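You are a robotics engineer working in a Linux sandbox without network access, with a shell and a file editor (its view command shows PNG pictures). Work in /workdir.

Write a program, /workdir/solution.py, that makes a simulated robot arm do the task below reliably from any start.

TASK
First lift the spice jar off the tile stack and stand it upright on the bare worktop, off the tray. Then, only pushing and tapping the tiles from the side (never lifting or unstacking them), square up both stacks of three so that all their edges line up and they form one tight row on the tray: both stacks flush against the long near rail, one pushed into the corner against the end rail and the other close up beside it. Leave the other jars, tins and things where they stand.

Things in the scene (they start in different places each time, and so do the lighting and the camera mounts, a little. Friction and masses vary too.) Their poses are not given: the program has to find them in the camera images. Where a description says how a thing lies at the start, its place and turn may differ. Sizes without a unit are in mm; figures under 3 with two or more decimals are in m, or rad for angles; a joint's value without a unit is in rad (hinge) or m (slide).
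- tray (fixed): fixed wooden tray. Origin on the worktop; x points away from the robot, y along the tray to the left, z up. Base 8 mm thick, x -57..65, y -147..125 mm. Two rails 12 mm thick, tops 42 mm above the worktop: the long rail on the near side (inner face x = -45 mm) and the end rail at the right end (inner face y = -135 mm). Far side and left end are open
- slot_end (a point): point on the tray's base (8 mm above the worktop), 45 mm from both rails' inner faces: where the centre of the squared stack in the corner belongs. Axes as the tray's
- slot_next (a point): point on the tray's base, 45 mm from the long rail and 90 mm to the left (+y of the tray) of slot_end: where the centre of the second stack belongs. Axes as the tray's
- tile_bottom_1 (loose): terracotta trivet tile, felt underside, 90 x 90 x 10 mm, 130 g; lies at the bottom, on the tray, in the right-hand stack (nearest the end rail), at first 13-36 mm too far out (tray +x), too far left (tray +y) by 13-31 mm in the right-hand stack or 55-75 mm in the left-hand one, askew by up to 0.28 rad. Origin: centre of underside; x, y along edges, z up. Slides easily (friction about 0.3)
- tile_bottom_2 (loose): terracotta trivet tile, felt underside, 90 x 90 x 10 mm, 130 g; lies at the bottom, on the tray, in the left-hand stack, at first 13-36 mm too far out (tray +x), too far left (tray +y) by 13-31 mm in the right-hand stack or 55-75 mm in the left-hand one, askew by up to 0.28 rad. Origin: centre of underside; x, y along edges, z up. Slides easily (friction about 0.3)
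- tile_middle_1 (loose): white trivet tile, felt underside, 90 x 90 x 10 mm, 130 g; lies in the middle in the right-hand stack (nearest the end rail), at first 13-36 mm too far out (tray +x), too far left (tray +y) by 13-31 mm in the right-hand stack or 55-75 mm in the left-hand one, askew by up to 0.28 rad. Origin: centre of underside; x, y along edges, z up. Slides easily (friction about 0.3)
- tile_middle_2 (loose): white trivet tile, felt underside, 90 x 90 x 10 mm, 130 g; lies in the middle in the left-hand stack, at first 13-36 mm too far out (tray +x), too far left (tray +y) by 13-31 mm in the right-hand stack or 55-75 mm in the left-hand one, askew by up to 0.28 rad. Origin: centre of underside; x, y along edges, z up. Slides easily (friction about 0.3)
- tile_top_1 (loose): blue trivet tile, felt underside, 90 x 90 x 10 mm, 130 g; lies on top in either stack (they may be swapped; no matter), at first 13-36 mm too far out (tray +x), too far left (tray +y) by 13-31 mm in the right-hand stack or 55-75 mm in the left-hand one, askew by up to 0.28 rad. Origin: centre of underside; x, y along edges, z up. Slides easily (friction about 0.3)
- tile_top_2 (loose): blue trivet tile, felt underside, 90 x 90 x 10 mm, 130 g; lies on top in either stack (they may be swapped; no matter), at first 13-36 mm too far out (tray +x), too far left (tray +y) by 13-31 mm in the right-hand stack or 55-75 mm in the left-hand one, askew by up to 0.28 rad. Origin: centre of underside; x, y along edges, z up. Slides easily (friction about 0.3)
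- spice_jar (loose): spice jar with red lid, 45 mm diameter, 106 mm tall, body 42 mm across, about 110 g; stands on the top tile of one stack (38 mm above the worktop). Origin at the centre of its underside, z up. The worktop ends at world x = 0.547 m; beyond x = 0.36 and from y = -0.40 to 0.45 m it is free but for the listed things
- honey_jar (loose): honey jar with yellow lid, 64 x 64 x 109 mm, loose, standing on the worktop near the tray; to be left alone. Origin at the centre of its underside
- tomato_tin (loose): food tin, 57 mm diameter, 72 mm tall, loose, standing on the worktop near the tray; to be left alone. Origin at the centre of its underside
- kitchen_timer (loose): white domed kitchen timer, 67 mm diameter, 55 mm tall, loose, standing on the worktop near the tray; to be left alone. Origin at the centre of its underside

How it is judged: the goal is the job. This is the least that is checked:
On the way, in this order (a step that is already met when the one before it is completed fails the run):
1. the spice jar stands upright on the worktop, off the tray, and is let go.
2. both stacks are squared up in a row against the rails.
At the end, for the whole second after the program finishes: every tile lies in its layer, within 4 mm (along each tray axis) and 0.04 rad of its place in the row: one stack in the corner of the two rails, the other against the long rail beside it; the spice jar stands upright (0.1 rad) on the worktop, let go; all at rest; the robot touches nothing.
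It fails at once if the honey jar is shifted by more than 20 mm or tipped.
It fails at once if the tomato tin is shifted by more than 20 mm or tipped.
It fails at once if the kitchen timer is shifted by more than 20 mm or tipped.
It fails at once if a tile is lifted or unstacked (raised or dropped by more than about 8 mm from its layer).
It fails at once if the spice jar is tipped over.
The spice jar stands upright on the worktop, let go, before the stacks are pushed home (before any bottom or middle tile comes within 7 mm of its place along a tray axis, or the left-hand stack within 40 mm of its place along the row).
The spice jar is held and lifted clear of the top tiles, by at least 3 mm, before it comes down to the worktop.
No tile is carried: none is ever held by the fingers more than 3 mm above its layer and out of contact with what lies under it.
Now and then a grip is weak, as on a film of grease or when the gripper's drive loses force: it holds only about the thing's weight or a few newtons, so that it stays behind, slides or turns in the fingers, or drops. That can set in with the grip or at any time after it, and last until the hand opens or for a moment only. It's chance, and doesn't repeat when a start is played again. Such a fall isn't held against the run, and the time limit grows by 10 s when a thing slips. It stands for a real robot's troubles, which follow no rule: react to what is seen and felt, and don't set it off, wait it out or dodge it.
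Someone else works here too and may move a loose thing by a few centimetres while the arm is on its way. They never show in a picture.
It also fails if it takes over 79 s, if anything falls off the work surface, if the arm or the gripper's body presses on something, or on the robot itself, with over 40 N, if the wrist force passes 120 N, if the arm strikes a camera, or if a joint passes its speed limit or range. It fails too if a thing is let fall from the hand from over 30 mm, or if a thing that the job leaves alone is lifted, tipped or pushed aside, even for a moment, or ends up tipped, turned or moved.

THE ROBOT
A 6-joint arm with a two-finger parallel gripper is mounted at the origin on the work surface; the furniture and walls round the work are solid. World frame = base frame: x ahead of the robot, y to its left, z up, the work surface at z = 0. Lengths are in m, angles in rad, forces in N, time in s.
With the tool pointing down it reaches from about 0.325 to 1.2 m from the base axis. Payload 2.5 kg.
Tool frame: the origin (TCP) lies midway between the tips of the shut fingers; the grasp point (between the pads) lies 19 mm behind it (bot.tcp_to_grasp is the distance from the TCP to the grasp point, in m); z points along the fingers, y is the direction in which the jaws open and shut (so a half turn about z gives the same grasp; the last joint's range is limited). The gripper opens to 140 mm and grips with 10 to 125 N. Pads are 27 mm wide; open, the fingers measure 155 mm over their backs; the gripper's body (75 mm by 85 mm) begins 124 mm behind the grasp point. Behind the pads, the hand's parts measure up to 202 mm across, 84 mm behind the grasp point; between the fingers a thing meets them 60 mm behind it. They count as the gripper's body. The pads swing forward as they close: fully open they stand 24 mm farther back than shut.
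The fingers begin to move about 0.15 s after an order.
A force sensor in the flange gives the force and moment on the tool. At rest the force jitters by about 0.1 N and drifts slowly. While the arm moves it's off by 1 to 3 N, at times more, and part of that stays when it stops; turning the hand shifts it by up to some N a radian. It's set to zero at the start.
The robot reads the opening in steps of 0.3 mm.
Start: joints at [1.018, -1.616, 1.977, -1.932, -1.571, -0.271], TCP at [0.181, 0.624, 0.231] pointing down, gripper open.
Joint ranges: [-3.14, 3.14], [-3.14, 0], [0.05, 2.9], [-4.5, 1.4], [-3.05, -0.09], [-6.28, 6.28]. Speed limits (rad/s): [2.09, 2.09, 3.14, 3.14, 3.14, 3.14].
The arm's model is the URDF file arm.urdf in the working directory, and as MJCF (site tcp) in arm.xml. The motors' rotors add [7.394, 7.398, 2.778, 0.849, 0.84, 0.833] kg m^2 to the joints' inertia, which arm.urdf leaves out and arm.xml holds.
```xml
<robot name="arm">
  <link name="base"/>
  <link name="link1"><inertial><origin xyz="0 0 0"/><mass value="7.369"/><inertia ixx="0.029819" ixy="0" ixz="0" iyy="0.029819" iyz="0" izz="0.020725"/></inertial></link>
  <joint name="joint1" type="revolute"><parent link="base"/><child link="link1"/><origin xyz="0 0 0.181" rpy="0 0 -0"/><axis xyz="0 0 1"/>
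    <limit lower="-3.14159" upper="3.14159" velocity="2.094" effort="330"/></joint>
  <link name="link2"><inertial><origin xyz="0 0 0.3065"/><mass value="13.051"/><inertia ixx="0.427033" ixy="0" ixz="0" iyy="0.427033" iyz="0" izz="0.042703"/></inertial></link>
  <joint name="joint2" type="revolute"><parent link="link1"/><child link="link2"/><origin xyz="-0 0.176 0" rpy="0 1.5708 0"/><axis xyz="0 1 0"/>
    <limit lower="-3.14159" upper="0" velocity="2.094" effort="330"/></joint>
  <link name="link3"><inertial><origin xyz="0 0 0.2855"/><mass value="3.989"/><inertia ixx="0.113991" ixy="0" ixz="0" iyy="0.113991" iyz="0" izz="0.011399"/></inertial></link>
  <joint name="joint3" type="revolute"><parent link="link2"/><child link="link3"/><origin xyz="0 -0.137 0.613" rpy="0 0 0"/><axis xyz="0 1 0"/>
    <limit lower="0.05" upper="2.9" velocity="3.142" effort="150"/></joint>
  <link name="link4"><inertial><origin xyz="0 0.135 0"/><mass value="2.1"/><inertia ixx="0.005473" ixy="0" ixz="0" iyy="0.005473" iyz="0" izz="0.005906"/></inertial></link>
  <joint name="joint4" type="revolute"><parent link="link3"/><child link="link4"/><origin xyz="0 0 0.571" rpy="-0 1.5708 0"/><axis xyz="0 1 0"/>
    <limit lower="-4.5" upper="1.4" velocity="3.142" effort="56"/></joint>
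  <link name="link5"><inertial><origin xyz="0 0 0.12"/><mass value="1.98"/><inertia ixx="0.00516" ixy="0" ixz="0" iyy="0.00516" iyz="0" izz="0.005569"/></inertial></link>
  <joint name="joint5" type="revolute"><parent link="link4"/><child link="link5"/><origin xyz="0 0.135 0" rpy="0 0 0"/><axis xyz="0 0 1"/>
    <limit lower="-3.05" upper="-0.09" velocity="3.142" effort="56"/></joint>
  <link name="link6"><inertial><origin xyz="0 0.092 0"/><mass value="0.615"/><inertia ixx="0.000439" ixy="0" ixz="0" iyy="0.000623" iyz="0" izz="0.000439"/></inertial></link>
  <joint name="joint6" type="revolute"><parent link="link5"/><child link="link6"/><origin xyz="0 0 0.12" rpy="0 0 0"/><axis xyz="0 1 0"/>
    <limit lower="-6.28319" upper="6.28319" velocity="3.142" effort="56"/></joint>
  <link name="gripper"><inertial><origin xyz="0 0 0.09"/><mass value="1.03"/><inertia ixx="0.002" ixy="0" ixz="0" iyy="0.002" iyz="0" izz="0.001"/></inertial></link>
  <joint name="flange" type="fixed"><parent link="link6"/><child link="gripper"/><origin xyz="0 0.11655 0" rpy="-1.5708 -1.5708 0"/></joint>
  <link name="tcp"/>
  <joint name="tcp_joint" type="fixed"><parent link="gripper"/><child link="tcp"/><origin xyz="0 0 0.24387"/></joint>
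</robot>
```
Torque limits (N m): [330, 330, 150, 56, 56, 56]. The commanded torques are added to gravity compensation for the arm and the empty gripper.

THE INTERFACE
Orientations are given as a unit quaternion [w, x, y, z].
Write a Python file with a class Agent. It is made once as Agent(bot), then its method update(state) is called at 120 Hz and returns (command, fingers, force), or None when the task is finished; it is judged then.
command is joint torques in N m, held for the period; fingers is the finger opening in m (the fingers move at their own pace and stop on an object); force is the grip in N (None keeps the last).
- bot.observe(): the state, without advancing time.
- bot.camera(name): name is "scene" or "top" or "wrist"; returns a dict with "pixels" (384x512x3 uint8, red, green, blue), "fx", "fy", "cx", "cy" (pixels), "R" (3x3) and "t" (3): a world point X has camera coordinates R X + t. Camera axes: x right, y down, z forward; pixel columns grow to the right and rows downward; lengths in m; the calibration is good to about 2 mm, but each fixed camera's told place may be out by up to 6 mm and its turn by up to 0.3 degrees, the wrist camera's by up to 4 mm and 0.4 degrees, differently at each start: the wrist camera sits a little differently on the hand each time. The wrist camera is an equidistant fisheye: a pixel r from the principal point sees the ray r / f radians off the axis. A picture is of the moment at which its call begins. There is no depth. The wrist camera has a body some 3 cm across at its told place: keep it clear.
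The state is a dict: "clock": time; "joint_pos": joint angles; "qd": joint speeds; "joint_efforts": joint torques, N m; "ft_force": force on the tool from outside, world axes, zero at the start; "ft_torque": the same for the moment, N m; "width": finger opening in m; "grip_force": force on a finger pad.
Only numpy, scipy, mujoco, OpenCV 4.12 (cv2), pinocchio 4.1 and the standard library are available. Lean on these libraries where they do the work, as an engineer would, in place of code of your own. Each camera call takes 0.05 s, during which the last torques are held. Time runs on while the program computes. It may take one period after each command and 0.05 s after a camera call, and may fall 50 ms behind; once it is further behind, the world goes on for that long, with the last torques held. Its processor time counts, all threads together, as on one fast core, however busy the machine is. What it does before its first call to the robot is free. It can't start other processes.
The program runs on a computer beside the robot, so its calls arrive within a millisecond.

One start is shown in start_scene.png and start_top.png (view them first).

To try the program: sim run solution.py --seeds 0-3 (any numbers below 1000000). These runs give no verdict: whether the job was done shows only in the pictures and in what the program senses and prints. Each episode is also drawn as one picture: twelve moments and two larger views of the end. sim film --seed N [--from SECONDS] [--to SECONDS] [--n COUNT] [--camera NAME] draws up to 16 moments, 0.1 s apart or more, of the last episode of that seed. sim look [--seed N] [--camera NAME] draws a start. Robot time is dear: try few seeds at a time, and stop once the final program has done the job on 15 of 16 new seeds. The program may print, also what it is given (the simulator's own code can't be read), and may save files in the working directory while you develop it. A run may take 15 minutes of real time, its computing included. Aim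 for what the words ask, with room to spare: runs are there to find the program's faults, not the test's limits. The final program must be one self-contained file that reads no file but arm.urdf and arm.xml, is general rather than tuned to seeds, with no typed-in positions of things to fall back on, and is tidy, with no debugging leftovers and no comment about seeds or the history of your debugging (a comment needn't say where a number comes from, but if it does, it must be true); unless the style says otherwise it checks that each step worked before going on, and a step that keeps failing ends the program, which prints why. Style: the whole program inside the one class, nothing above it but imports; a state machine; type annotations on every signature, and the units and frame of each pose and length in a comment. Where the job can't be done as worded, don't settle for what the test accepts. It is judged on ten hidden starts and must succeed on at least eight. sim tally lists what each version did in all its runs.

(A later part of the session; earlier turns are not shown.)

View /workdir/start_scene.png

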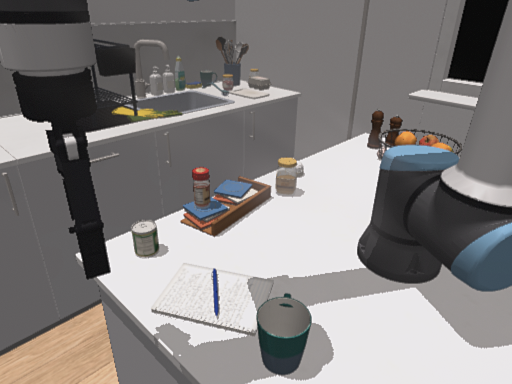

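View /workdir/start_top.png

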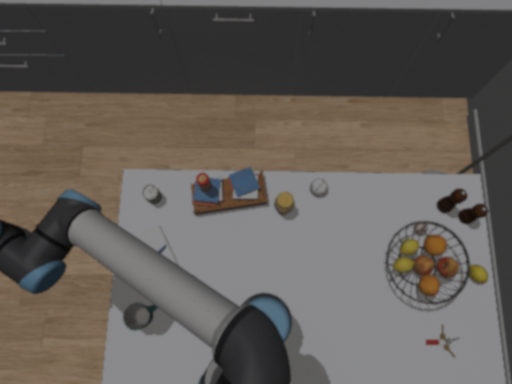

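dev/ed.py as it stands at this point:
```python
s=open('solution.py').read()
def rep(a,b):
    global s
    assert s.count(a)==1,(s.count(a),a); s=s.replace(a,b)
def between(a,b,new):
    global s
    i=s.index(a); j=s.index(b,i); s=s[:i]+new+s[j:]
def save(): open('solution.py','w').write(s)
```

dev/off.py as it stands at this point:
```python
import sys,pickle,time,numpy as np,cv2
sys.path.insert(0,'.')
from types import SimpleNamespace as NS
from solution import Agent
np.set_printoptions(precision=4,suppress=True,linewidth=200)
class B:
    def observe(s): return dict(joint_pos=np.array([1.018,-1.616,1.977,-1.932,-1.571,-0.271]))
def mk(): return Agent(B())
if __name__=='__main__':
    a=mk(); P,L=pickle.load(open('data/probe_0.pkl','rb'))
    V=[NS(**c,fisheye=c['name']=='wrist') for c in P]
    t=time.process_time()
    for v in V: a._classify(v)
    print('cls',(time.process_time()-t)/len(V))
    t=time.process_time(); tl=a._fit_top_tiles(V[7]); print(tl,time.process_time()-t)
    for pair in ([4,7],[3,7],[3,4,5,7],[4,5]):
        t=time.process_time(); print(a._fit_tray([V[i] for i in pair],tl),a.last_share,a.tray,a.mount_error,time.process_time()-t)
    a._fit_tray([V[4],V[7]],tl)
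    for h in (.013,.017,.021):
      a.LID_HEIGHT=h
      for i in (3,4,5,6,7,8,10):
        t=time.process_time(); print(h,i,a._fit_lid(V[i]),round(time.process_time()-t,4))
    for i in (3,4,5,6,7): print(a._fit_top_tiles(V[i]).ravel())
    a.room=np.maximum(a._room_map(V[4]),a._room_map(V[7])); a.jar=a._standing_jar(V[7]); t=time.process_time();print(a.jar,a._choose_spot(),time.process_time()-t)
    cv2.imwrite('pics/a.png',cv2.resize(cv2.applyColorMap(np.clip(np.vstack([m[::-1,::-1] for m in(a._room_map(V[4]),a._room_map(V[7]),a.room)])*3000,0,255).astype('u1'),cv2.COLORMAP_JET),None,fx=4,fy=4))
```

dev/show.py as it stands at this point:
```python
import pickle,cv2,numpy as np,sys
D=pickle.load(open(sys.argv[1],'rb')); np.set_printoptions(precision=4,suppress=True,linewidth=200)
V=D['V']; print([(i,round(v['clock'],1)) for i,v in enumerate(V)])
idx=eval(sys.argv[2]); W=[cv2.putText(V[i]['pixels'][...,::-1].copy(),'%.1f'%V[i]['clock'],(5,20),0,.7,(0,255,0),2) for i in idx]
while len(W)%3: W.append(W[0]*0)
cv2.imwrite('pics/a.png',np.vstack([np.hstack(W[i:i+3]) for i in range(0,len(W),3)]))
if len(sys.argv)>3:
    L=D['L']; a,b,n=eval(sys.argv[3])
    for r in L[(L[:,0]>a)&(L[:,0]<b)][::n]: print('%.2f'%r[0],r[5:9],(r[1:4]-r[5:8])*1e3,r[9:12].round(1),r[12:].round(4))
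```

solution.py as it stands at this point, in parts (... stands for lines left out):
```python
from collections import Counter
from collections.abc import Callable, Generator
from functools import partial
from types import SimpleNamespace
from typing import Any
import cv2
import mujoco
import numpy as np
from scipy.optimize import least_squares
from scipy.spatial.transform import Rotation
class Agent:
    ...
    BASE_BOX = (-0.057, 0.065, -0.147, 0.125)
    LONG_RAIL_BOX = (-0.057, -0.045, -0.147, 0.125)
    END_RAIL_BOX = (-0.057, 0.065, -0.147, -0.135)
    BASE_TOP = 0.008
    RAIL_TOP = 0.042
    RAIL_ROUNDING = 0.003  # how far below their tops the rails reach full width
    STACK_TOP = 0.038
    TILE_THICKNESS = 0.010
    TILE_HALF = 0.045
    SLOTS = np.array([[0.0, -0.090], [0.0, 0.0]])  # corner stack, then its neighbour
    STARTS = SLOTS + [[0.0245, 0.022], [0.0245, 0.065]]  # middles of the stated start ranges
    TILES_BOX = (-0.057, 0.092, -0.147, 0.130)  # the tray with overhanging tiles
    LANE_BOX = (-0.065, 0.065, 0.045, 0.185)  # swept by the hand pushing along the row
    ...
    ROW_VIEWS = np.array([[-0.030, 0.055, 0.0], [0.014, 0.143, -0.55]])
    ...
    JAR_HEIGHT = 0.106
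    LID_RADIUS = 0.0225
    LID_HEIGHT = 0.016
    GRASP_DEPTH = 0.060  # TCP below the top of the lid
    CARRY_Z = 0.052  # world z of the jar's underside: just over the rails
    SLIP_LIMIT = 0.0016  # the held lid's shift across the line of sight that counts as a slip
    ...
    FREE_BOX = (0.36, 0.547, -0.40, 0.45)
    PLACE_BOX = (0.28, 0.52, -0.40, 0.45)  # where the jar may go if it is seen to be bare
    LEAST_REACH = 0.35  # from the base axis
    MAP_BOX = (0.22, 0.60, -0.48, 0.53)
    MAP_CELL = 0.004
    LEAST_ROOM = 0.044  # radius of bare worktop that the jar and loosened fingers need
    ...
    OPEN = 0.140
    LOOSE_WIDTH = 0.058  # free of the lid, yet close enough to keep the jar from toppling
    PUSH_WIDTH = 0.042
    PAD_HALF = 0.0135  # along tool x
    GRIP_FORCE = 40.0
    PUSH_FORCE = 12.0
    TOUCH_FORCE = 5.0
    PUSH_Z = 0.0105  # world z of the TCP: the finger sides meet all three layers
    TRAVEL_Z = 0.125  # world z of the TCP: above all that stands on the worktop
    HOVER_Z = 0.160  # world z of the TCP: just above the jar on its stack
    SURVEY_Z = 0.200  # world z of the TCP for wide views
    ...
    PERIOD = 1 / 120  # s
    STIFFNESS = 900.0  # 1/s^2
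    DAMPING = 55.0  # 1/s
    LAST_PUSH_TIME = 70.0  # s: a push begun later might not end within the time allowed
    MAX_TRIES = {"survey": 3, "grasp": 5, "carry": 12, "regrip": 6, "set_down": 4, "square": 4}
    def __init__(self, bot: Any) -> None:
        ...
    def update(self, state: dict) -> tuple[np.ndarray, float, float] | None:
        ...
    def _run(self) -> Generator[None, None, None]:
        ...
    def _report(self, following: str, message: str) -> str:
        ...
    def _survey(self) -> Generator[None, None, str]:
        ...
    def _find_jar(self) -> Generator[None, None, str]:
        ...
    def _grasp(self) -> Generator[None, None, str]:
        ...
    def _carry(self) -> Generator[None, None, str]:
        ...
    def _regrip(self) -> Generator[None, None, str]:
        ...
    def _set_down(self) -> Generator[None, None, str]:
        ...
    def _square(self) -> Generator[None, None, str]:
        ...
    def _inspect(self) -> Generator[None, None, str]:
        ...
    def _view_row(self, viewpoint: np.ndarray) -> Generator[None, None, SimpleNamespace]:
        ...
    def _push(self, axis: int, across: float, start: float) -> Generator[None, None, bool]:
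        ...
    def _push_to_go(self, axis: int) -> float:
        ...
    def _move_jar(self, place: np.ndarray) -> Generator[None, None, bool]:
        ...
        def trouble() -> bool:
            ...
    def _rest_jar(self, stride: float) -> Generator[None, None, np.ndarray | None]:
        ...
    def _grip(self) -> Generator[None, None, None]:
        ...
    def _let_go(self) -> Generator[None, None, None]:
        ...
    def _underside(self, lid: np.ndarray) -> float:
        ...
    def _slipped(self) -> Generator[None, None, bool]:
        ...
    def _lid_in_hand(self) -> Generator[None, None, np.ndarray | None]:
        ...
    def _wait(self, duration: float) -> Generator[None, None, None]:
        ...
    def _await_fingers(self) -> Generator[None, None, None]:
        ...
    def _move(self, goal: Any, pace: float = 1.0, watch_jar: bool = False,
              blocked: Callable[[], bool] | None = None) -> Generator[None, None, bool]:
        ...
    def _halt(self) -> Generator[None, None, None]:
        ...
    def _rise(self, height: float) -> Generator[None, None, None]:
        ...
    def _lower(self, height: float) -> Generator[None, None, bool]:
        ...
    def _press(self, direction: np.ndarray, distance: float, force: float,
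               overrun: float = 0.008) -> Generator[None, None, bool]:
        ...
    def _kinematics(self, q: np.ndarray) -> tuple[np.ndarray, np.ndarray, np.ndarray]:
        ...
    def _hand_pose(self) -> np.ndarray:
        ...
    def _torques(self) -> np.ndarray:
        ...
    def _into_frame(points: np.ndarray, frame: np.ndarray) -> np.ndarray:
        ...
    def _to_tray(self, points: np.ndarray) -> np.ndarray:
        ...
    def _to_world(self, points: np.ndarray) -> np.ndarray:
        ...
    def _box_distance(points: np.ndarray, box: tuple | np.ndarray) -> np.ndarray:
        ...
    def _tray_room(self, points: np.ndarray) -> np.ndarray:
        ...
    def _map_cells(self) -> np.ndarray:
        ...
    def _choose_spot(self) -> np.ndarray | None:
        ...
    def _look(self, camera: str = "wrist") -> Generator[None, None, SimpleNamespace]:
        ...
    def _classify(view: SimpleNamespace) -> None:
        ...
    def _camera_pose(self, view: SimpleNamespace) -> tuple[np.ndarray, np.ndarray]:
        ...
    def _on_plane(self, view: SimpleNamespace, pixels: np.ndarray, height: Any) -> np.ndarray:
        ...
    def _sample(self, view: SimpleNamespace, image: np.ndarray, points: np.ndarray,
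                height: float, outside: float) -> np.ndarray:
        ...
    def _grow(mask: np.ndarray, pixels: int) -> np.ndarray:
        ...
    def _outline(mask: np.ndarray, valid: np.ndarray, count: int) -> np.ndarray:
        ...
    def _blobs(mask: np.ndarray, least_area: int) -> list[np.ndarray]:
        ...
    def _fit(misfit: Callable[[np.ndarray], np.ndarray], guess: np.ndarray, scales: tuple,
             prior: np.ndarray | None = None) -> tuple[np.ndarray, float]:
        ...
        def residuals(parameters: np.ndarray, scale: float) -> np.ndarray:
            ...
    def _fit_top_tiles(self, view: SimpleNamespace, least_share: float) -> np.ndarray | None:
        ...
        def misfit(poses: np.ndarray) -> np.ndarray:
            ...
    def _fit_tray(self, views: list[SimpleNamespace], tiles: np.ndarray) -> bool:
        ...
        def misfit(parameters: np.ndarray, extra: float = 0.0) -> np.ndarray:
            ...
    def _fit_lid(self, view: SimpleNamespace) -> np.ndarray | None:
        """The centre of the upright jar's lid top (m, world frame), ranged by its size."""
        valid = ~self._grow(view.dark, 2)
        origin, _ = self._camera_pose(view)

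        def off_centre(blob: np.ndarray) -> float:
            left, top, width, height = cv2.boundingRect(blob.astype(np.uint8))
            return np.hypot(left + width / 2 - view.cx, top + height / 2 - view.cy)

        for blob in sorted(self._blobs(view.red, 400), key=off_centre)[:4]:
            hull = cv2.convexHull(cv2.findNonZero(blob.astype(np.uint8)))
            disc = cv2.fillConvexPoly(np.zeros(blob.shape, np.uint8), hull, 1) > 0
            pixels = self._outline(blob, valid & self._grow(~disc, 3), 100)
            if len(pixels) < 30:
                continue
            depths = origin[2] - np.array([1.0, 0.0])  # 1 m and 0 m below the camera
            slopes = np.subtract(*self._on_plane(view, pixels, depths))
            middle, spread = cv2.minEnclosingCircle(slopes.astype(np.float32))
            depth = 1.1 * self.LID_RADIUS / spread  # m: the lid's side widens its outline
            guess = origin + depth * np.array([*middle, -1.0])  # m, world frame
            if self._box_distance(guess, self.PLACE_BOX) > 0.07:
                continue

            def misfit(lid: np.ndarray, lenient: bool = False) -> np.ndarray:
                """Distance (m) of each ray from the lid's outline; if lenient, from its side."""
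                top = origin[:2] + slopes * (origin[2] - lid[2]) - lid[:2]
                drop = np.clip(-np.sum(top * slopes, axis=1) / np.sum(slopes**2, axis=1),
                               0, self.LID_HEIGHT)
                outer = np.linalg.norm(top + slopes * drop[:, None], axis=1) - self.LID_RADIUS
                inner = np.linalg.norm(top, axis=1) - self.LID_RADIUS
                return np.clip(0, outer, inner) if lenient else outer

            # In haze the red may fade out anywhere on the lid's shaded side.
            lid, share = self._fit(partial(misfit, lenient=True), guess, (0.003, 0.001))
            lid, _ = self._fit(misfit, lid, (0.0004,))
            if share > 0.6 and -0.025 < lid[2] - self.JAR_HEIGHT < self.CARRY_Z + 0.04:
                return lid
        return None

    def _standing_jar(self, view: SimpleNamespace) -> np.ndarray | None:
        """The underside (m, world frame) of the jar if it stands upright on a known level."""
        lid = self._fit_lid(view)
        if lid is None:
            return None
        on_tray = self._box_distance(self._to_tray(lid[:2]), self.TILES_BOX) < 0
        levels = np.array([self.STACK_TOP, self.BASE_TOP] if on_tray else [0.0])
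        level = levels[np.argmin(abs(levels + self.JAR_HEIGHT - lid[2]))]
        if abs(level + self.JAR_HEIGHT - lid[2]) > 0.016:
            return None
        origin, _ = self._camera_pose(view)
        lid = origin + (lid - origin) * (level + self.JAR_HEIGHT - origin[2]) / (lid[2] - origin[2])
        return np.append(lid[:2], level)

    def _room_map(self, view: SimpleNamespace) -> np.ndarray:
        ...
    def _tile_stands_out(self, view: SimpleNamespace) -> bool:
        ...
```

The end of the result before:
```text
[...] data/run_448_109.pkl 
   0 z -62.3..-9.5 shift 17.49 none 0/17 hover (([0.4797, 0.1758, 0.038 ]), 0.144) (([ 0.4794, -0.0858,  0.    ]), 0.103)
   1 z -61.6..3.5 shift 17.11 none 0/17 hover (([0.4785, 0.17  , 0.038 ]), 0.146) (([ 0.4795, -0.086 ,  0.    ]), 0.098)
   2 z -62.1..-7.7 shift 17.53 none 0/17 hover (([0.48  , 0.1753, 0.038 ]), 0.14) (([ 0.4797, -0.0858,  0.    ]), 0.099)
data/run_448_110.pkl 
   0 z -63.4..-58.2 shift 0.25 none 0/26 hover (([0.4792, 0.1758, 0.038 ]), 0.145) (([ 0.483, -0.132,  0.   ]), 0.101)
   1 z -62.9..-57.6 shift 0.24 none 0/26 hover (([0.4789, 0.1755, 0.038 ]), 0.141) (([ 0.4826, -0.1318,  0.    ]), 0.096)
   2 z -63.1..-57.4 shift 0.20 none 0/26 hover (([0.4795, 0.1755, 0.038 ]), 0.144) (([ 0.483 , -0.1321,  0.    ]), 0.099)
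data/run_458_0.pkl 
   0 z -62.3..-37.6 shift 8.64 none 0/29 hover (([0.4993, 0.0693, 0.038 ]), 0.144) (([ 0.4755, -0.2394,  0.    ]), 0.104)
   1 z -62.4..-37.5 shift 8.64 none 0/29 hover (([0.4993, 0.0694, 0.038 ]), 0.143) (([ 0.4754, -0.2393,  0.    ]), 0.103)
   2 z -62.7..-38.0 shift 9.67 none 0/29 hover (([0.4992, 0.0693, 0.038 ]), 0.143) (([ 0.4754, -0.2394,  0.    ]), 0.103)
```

```bash
cd /workdir; python - <<'E'
import sys; sys.path.insert(0,'dev')
from ed import *
between("        on_tray = self._box_distance","        origin, _ = self._camera_pose(view)\n        lid = origin",'''        height = lid[2] - self.JAR_HEIGHT  # world z, m; haze shrinks the lid, so it reads low
        level = 0.0
        if self._box_distance(self._to_tray(lid[:2]), self.TILES_BOX) < 0:
            level = self.STACK_TOP if height > 2 * self.BASE_TOP else self.BASE_TOP
        if height > level + 0.016:
            return None
''')
rep("share > 0.6 and -0.025 <","share > 0.6 and -0.030 <")
save()
E
cat > dev/rowt.py <<'E'
import sys,glob; sys.path.insert(0,'dev')
from off import *
exec(open('dev/smudge.py').read().split('for f in')[0])
for f,i in [('426_-23',-2),('438_25',-2),('437_127',-1),('443_12',-1),('448_110',-1),('443_12',-2),('424_-43',-1)]:
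    D=pickle.load(open(f'data/run_{f}.pkl','rb')); a=mk(); a.tray=D['tray']; a.mount_error=D['me']; o=[]
    for k in range(9):
        v=deg(D['V'][i],0 if k==0 else blob([rng.uniform(200,450),rng.uniform(80,220)])); t=a._fit_top_tiles(v,.4); t2=a._fit_top_tiles(v,.25)
        o.append(('-' if t2 is None else 'r') if t is None else '%.1f%s'%(abs(a._to_tray(t[:,:2])-a.SLOTS).max()*1e3,'S'*a._tile_stands_out(v)))
    print(f,i,o)
E
OMP_NUM_THREADS=1 python dev/rowt.py; sim run solution.py --seeds 300,301
```

```text
426_-23 -2 ['0.8', '7.3', '5.6', '11.8', '1.0', '0.9', '2.8', '0.9', '0.8']
438_25 -2 ['0.2', '1.1', '1.2', '1.8', '0.5', '0.9', '2.0', '0.7', '0.7']
437_127 -1 ['0.6', '0.6', '0.9', '1.4', 'r', '0.9', '18.2', 'r', '1.0']
443_12 -1 ['1.3', '1.5', '1.5', '1.5', '1.3', '1.4', '1.7', '1.3', '1.5']
448_110 -1 ['1.9', '1.8', '1.9', '1.1', '1.9', '1.9', '1.9', '1.9', '1.9']
443_12 -2 ['62.1S', '62.2S', '61.9S', '62.2S', '62.2S', '62.1S', '62.1S', '62.1S', '62.2S']
424_-43 -1 ['66.3S', '66.1S', '66.1S', '66.0S', '66.1S', '66.1S', '66.2S', '66.1S', '65.6S']
seed 300: ran (41.64 s, 0.07 s of it while the program computed)
  peaks (forces smoothed over 0.04 s; joint_speed as a share of its limit): {'wrist_N': 11.68, 'joint_speed': 0.69}
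  printed:
      4.4 s: tray and jar found -> find_jar
     13.4 s: the jar stands upright on the worktop -> square
     40.0 s: top tiles within 0.8 mm and 0.001 rad -> finish
    Done.
seed 301: ran (44.97 s, 0.22 s of it while the program computed)
  peaks (forces smoothed over 0.04 s; joint_speed as a share of its limit): {'wrist_N': 12.01, 'joint_speed': 0.74}
  printed:
      4.5 s: the tray and its stacks were not recognised -> survey
      7.5 s: tray and jar found -> find_jar
     16.1 s: the jar stands upright on the worktop -> square
     43.4 s: top tiles within 1.5 mm and 0.004 rad -> finish
    Done.
seed 300 drawn, picture: /workdir/pics/film_49_300.png
seed 301 drawn, picture: /workdir/pics/film_49_301.png
2 run
```

```bash
cd /workdir; (cat solution.py; echo; echo "Agent.ROW_VIEWS=Agent.ROW_VIEWS[::-1]") > dev/swap.py; sim run dev/swap.py --seeds 301; awk 'length>100' solution.py; md5sum solution.py; sim run solution.py --seeds 400-407 | grep -v drawn
```

```text
seed 301: ran (44.33 s, 0.17 s of it while the program computed)
  peaks (forces smoothed over 0.04 s; joint_speed as a share of its limit): {'wrist_N': 11.53, 'joint_speed': 0.74}
  printed:
      4.5 s: the tray and its stacks were not recognised -> survey
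      7.5 s: tray and jar found -> find_jar
     16.1 s: the jar stands upright on the worktop -> square
     42.7 s: top tiles within 1.4 mm and 0.002 rad -> finish
    Done.
seed 301 drawn, picture: /workdir/pics/film_50_301.png
1 run
0a26e0a0386c672d7ec7477929444140  solution.py
seed 400: ran (40.31 s, 0.06 s of it while the program computed)
  peaks (forces smoothed over 0.04 s; joint_speed as a share of its limit): {'wrist_N': 11.64, 'joint_speed': 0.72}
  printed:
      3.9 s: tray and jar found -> find_jar
     12.6 s: the jar stands upright on the worktop -> square
     38.7 s: top tiles within 0.9 mm and 0.002 rad -> finish
    Done.
seed 401: ran (40.52 s)
  peaks (forces smoothed over 0.04 s; joint_speed as a share of its limit): {'wrist_N': 11.34, 'joint_speed': 0.7}
  printed:
      4.5 s: tray and jar found -> find_jar
     12.5 s: the jar stands upright on the worktop -> square
     38.9 s: top tiles within 0.6 mm and 0.007 rad -> finish
    Done.
seed 402: ran (43.02 s, 0.07 s of it while the program computed)
  peaks (forces smoothed over 0.04 s; joint_speed as a share of its limit): {'wrist_N': 11.41, 'joint_speed': 0.72}
  printed:
      3.9 s: tray and jar found -> find_jar
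      7.5 s: the jar does not rise with the hand -> regrip
     15.2 s: the jar stands upright on the worktop -> square
     41.4 s: top tiles within 0.7 mm and 0.007 rad -> finish
    Done.
seed 403: ran (40.47 s, 0.07 s of it while the program computed)
  peaks (forces smoothed over 0.04 s; joint_speed as a share of its limit): {'wrist_N': 11.77, 'joint_speed': 0.7}
  printed:
      4.2 s: tray and jar found -> find_jar
     12.5 s: the jar stands upright on the worktop -> square
     38.9 s: top tiles within 0.5 mm and 0.005 rad -> finish
    Done.
seed 404: ran (41.59 s, 0.08 s of it while the program computed)
  peaks (forces smoothed over 0.04 s; joint_speed as a share of its limit): {'wrist_N': 11.26, 'joint_speed': 0.72}
  printed:
      3.9 s: tray and jar found -> find_jar
     13.1 s: the jar stands upright on the worktop -> square
     40.0 s: top tiles within 0.8 mm and 0.007 rad -> finish
    Done.
seed 405: ran (40.53 s, 0.05 s of it while the program computed)
  peaks (forces smoothed over 0.04 s; joint_speed as a share of its limit): {'wrist_N': 11.98, 'joint_speed': 0.71}
  printed:
      4.0 s: tray and jar found -> find_jar
     12.3 s: the jar stands upright on the worktop -> square
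     38.9 s: top tiles within 0.5 mm and 0.004 rad -> finish
    Done.
seed 406: ran (42.13 s, 0.06 s of it while the program computed)
  peaks (forces smoothed over 0.04 s; joint_speed as a share of its limit): {'wrist_N': 11.58, 'joint_speed': 0.73}
  printed:
      4.8 s: tray and jar found -> find_jar
     13.8 s: the jar stands upright on the worktop -> square
     40.5 s: top tiles within 0.5 mm and 0.003 rad -> finish
    Done.
seed 407: ran (43.54 s, 0.07 s of it while the program computed)
  peaks (forces smoothed over 0.04 s; joint_speed as a share of its limit): {'wrist_N': 11.28, 'joint_speed': 0.7}
  printed:
      4.3 s: tray and jar found -> find_jar
      7.9 s: the jar does not rise with the hand -> regrip
     15.4 s: the jar stands upright on the worktop -> square
     41.9 s: top tiles within 0.4 mm and 0.003 rad -> finish
    Done.
8 run
```

```bash
cd /workdir; sim run solution.py --seeds 408-415 | grep -v drawn; python - <<'E'
import cv2,glob,numpy as np
T=[]
for s in range(400,416):
    im=cv2.imread(glob.glob(f'pics/film_*_{s}.png')[0]); T.append(cv2.putText(im[740:960,:600].copy(),str(s),(5,20),0,.7,(0,255,0),2))
T+=[T[0]*0]*2
cv2.imwrite('pics/a.png',np.vstack([np.hstack(T[i:i+3]) for i in range(0,18,3)]))
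E
sim tally solution.py | tail -30; md5sum solution.py; grep -n -i "seed\|last_\b\|debug" solution.py
```

View /workdir/pics/a.png

```text
seed 408: ran (41.11 s, 0.07 s of it while the program computed)
  peaks (forces smoothed over 0.04 s; joint_speed as a share of its limit): {'wrist_N': 12.77, 'joint_speed': 0.73}
  printed:
      4.6 s: tray and jar found -> find_jar
     13.1 s: the jar stands upright on the worktop -> square
     39.5 s: top tiles within 0.3 mm and 0.004 rad -> finish
    Done.
seed 409: ran (41.4 s, 0.07 s of it while the program computed)
  peaks (forces smoothed over 0.04 s; joint_speed as a share of its limit): {'wrist_N': 11.73, 'joint_speed': 0.7}
  printed:
      4.2 s: tray and jar found -> find_jar
     13.3 s: the jar stands upright on the worktop -> square
     39.8 s: top tiles within 0.6 mm and 0.007 rad -> finish
    Done.
seed 410: ran (41.34 s, 0.08 s of it while the program computed)
  peaks (forces smoothed over 0.04 s; joint_speed as a share of its limit): {'wrist_N': 11.71, 'joint_speed': 0.72}
  printed:
      4.0 s: tray and jar found -> find_jar
     13.1 s: the jar stands upright on the worktop -> square
     39.7 s: top tiles within 0.8 mm and 0.002 rad -> finish
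    Done.
seed 411: ran (40.33 s, 0.07 s of it while the program computed)
  peaks (forces smoothed over 0.04 s; joint_speed as a share of its limit): {'wrist_N': 11.99, 'joint_speed': 0.71}
  printed:
      4.1 s: tray and jar found -> find_jar
     12.4 s: the jar stands upright on the worktop -> square
     38.7 s: top tiles within 0.5 mm and 0.003 rad -> finish
    Done.
seed 412: ran (41.09 s, 0.07 s of it while the program computed)
  peaks (forces smoothed over 0.04 s; joint_speed as a share of its limit): {'wrist_N': 11.69, 'joint_speed': 0.72}
  printed:
      3.8 s: tray and jar found -> find_jar
     12.8 s: the jar stands upright on the worktop -> square
     39.5 s: top tiles within 0.8 mm and 0.002 rad -> finish
    Done.
seed 413: ran (40.66 s, 0.07 s of it while the program computed)
  peaks (forces smoothed over 0.04 s; joint_speed as a share of its limit): {'wrist_N': 11.23, 'joint_speed': 0.7}
  printed:
      4.2 s: tray and jar found -> find_jar
     12.7 s: the jar stands upright on the worktop -> square
     39.1 s: top tiles within 0.5 mm and 0.002 rad -> finish
    Done.
seed 414: ran (40.84 s, 0.07 s of it while the program computed)
  peaks (forces smoothed over 0.04 s; joint_speed as a share of its limit): {'wrist_N': 11.77, 'joint_speed': 0.7}
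  printed:
      4.4 s: tray and jar found -> find_jar
     12.8 s: the jar stands upright on the worktop -> square
     39.2 s: top tiles within 0.5 mm and 0.012 rad -> finish
    Done.
seed 415: ran (40.65 s, 0.07 s of it while the program computed)
  peaks (forces smoothed over 0.04 s; joint_speed as a share of its limit): {'wrist_N': 10.98, 'joint_speed': 0.72}
  printed:
      3.9 s: tray and jar found -> find_jar
     12.4 s: the jar stands upright on the worktop -> square
     39.0 s: top tiles within 0.3 mm and 0.001 rad -> finish
    Done.
8 run
versions 1-5: 9 runs
version 6, dev/inj1.py: 1 runs, on seeds 8; peak wrist force 8 N, highest fall 1 mm, largest shift of a thing to be left alone 0 mm
version 7, dev/inj2.py: 1 runs, on seeds 17; peak wrist force 6 N, highest fall 0 mm, largest shift of a thing to be left alone 0 mm
version 8, dev/inj1.py: 1 runs, on seeds 17; peak wrist force 6 N, highest fall 0 mm, largest shift of a thing to be left alone 0 mm
version 9, dev/inj2.py: 1 runs, on seeds 3; peak wrist force 8 N, highest fall 2 mm, largest shift of a thing to be left alone 0 mm
version 10, solution.py: 4 runs, on seeds 100-103; peak wrist force 15 N, highest fall 0 mm, largest shift of a thing to be left alone 0 mm
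version 11, solution.py: 16 runs, on seeds 200-215; peak wrist force 13 N, highest fall 0 mm, largest shift of a thing to be left alone 0 mm
version 12, dev/logged.py: 2 runs, on seeds 211-212; peak wrist force 11 N, highest fall 0 mm, largest shift of a thing to be left alone 0 mm
version 13, solution.py: 2 runs, on seeds 211-212; peak wrist force 13 N, highest fall 0 mm, largest shift of a thing to be left alone 0 mm
version 14, solution.py: 8 runs, on seeds 300-307; peak wrist force 14 N, highest fall 0 mm, largest shift of a thing to be left alone 0 mm
version 15, dev/logged.py: 2 runs, on seeds 300-301; peak wrist force 12 N, highest fall 0 mm, largest shift of a thing to be left alone 0 mm
version 16, solution.py as it stands: 18 runs, on seeds 300-301,400-415; peak wrist force 13 N, highest fall 0 mm, largest shift of a thing to be left alone 0 mm
version 17, dev/swap.py: 1 runs, on seeds 301; peak wrist force 12 N, highest fall 0 mm, largest shift of a thing to be left alone 0 mm
0a26e0a0386c672d7ec7477929444140  solution.py
```

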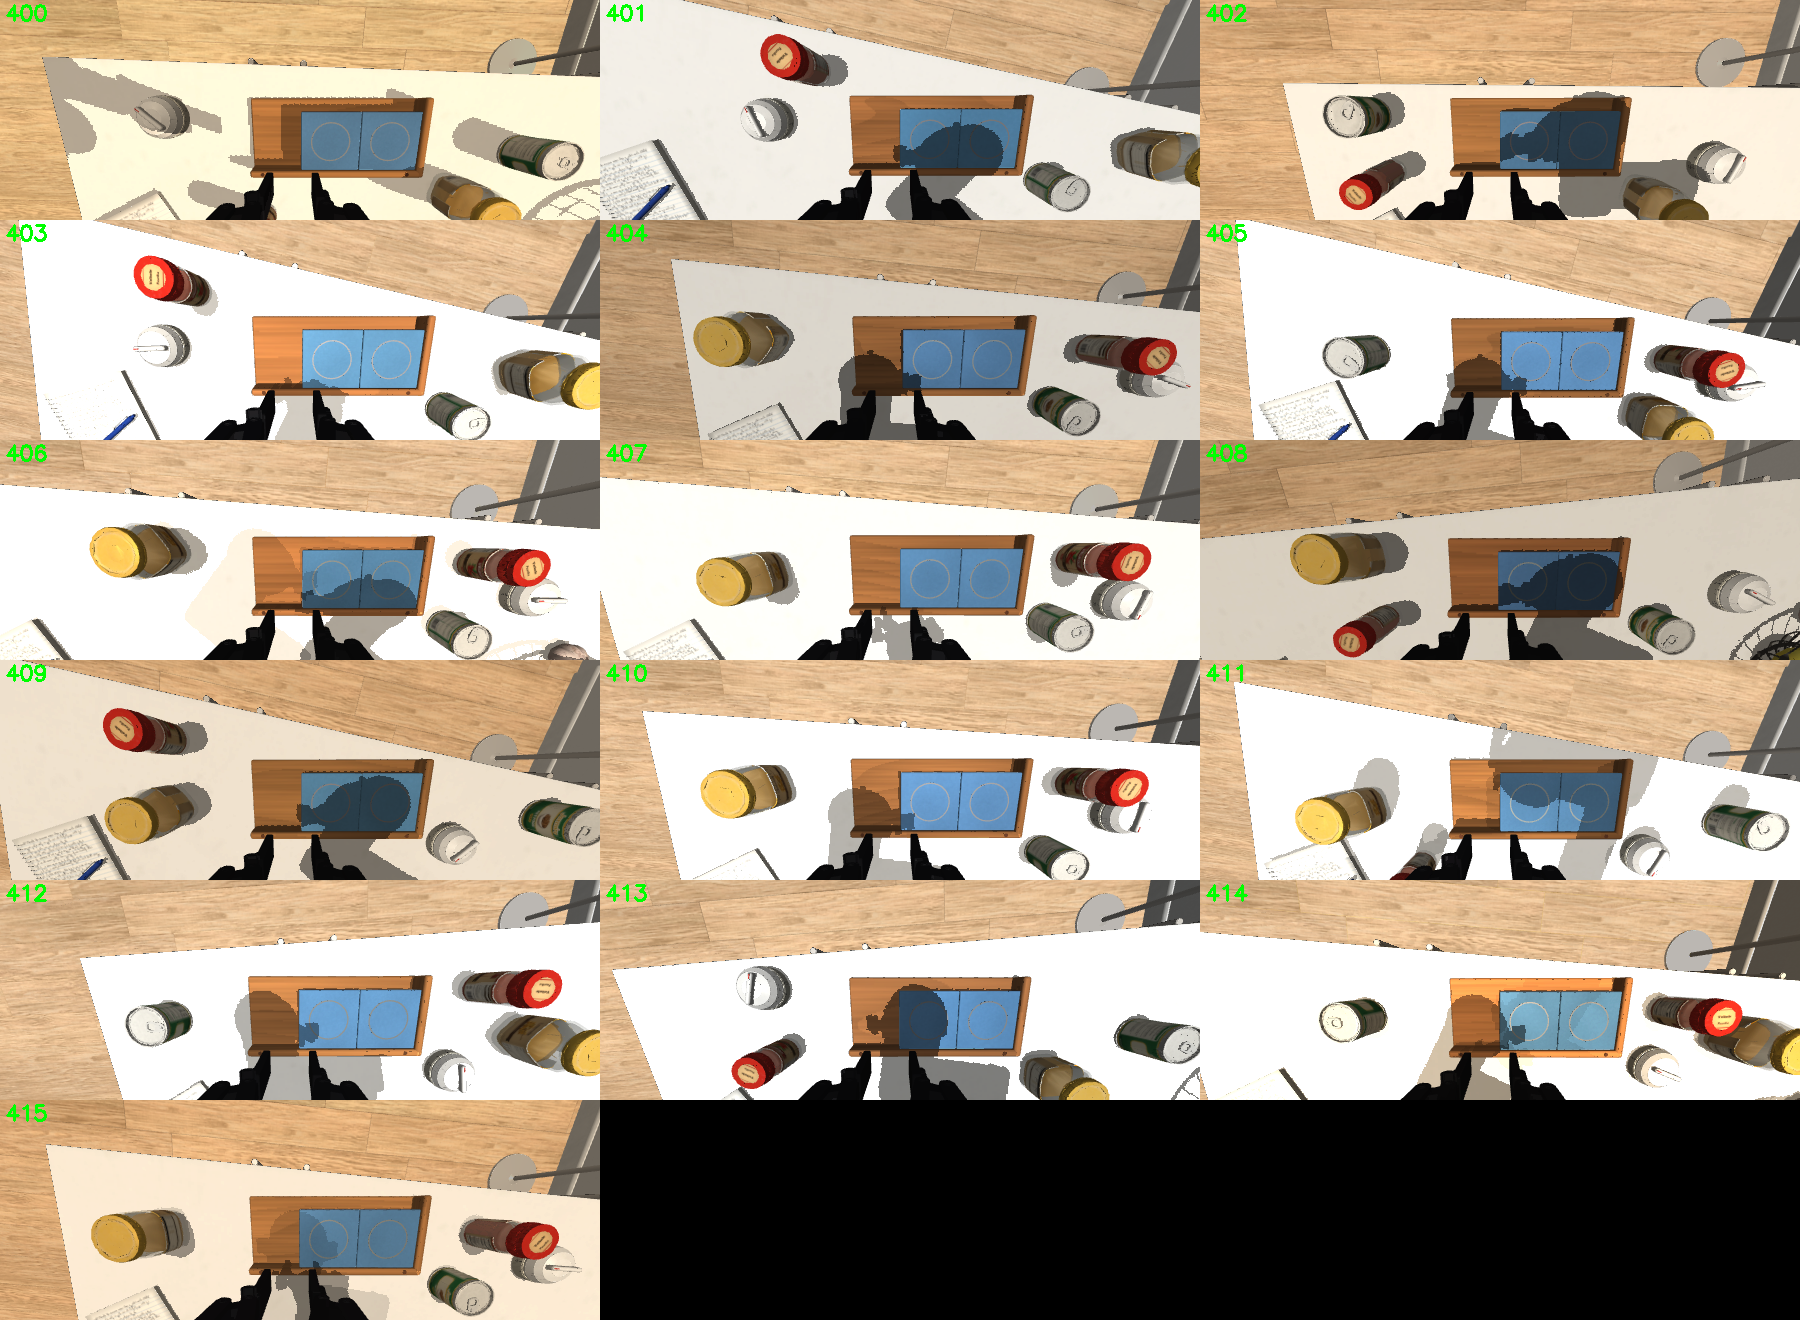

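```bash
cd /workdir; python -c "
import cv2,glob,numpy as np
cv2.imwrite('pics/a.png',np.vstack([cv2.imread(glob.glob(f'pics/film_*_{s}.png')[0])[450:] for s in (400,411)]))"
```

View /workdir/pics/a.png

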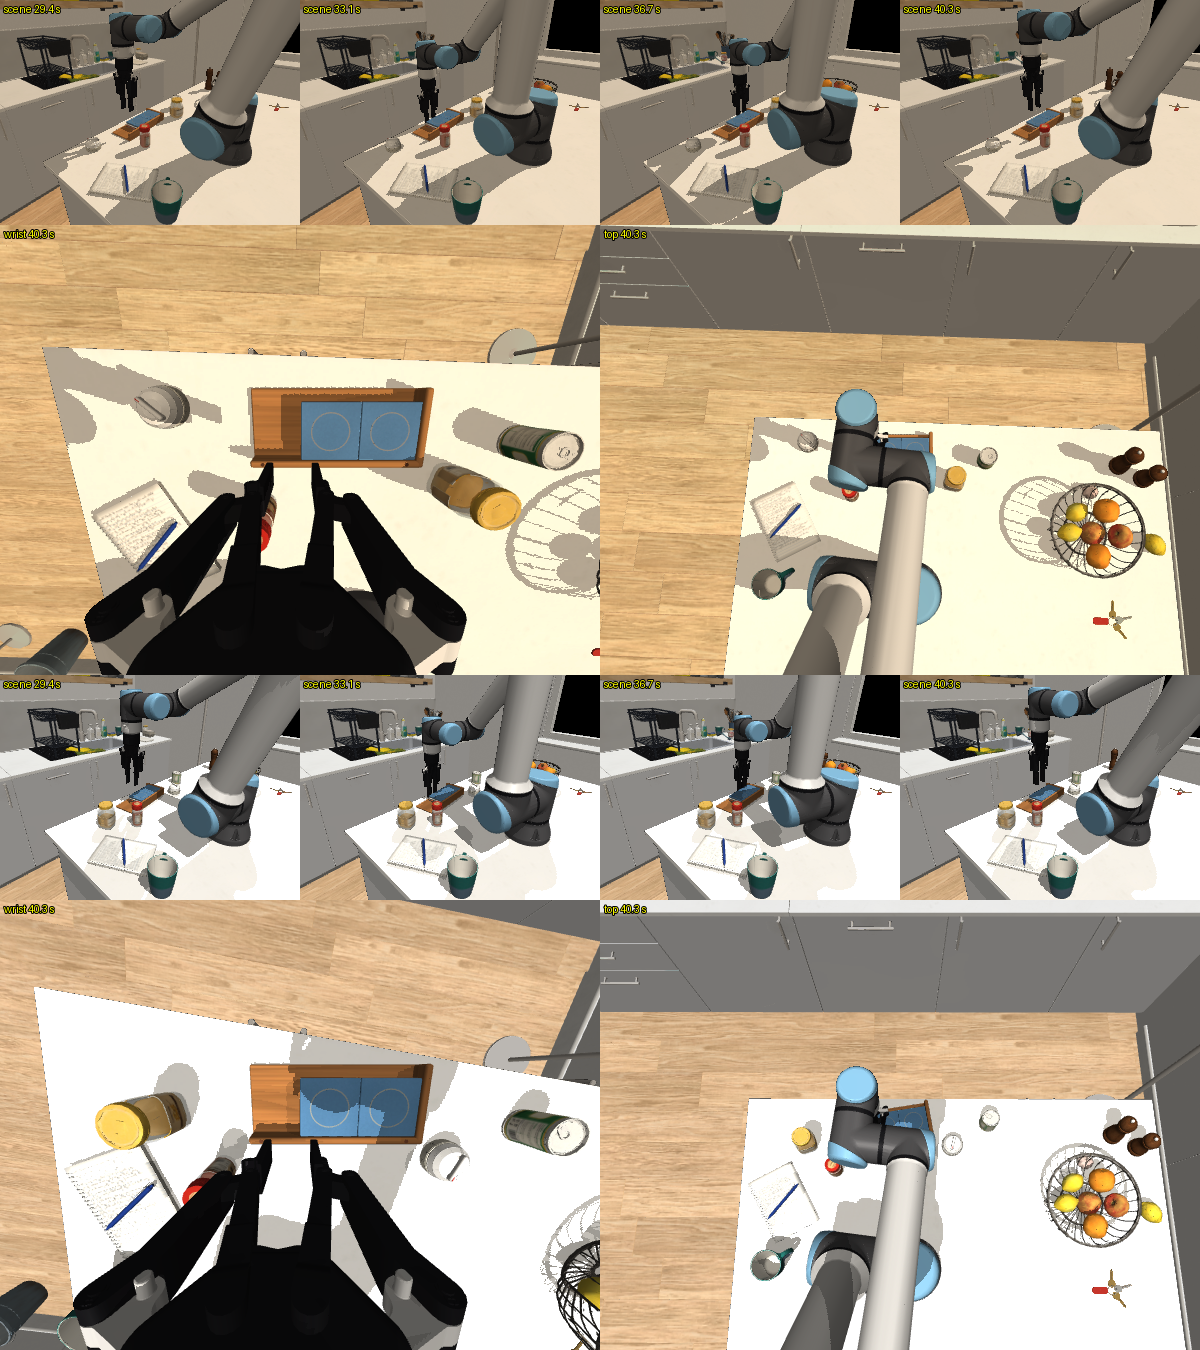

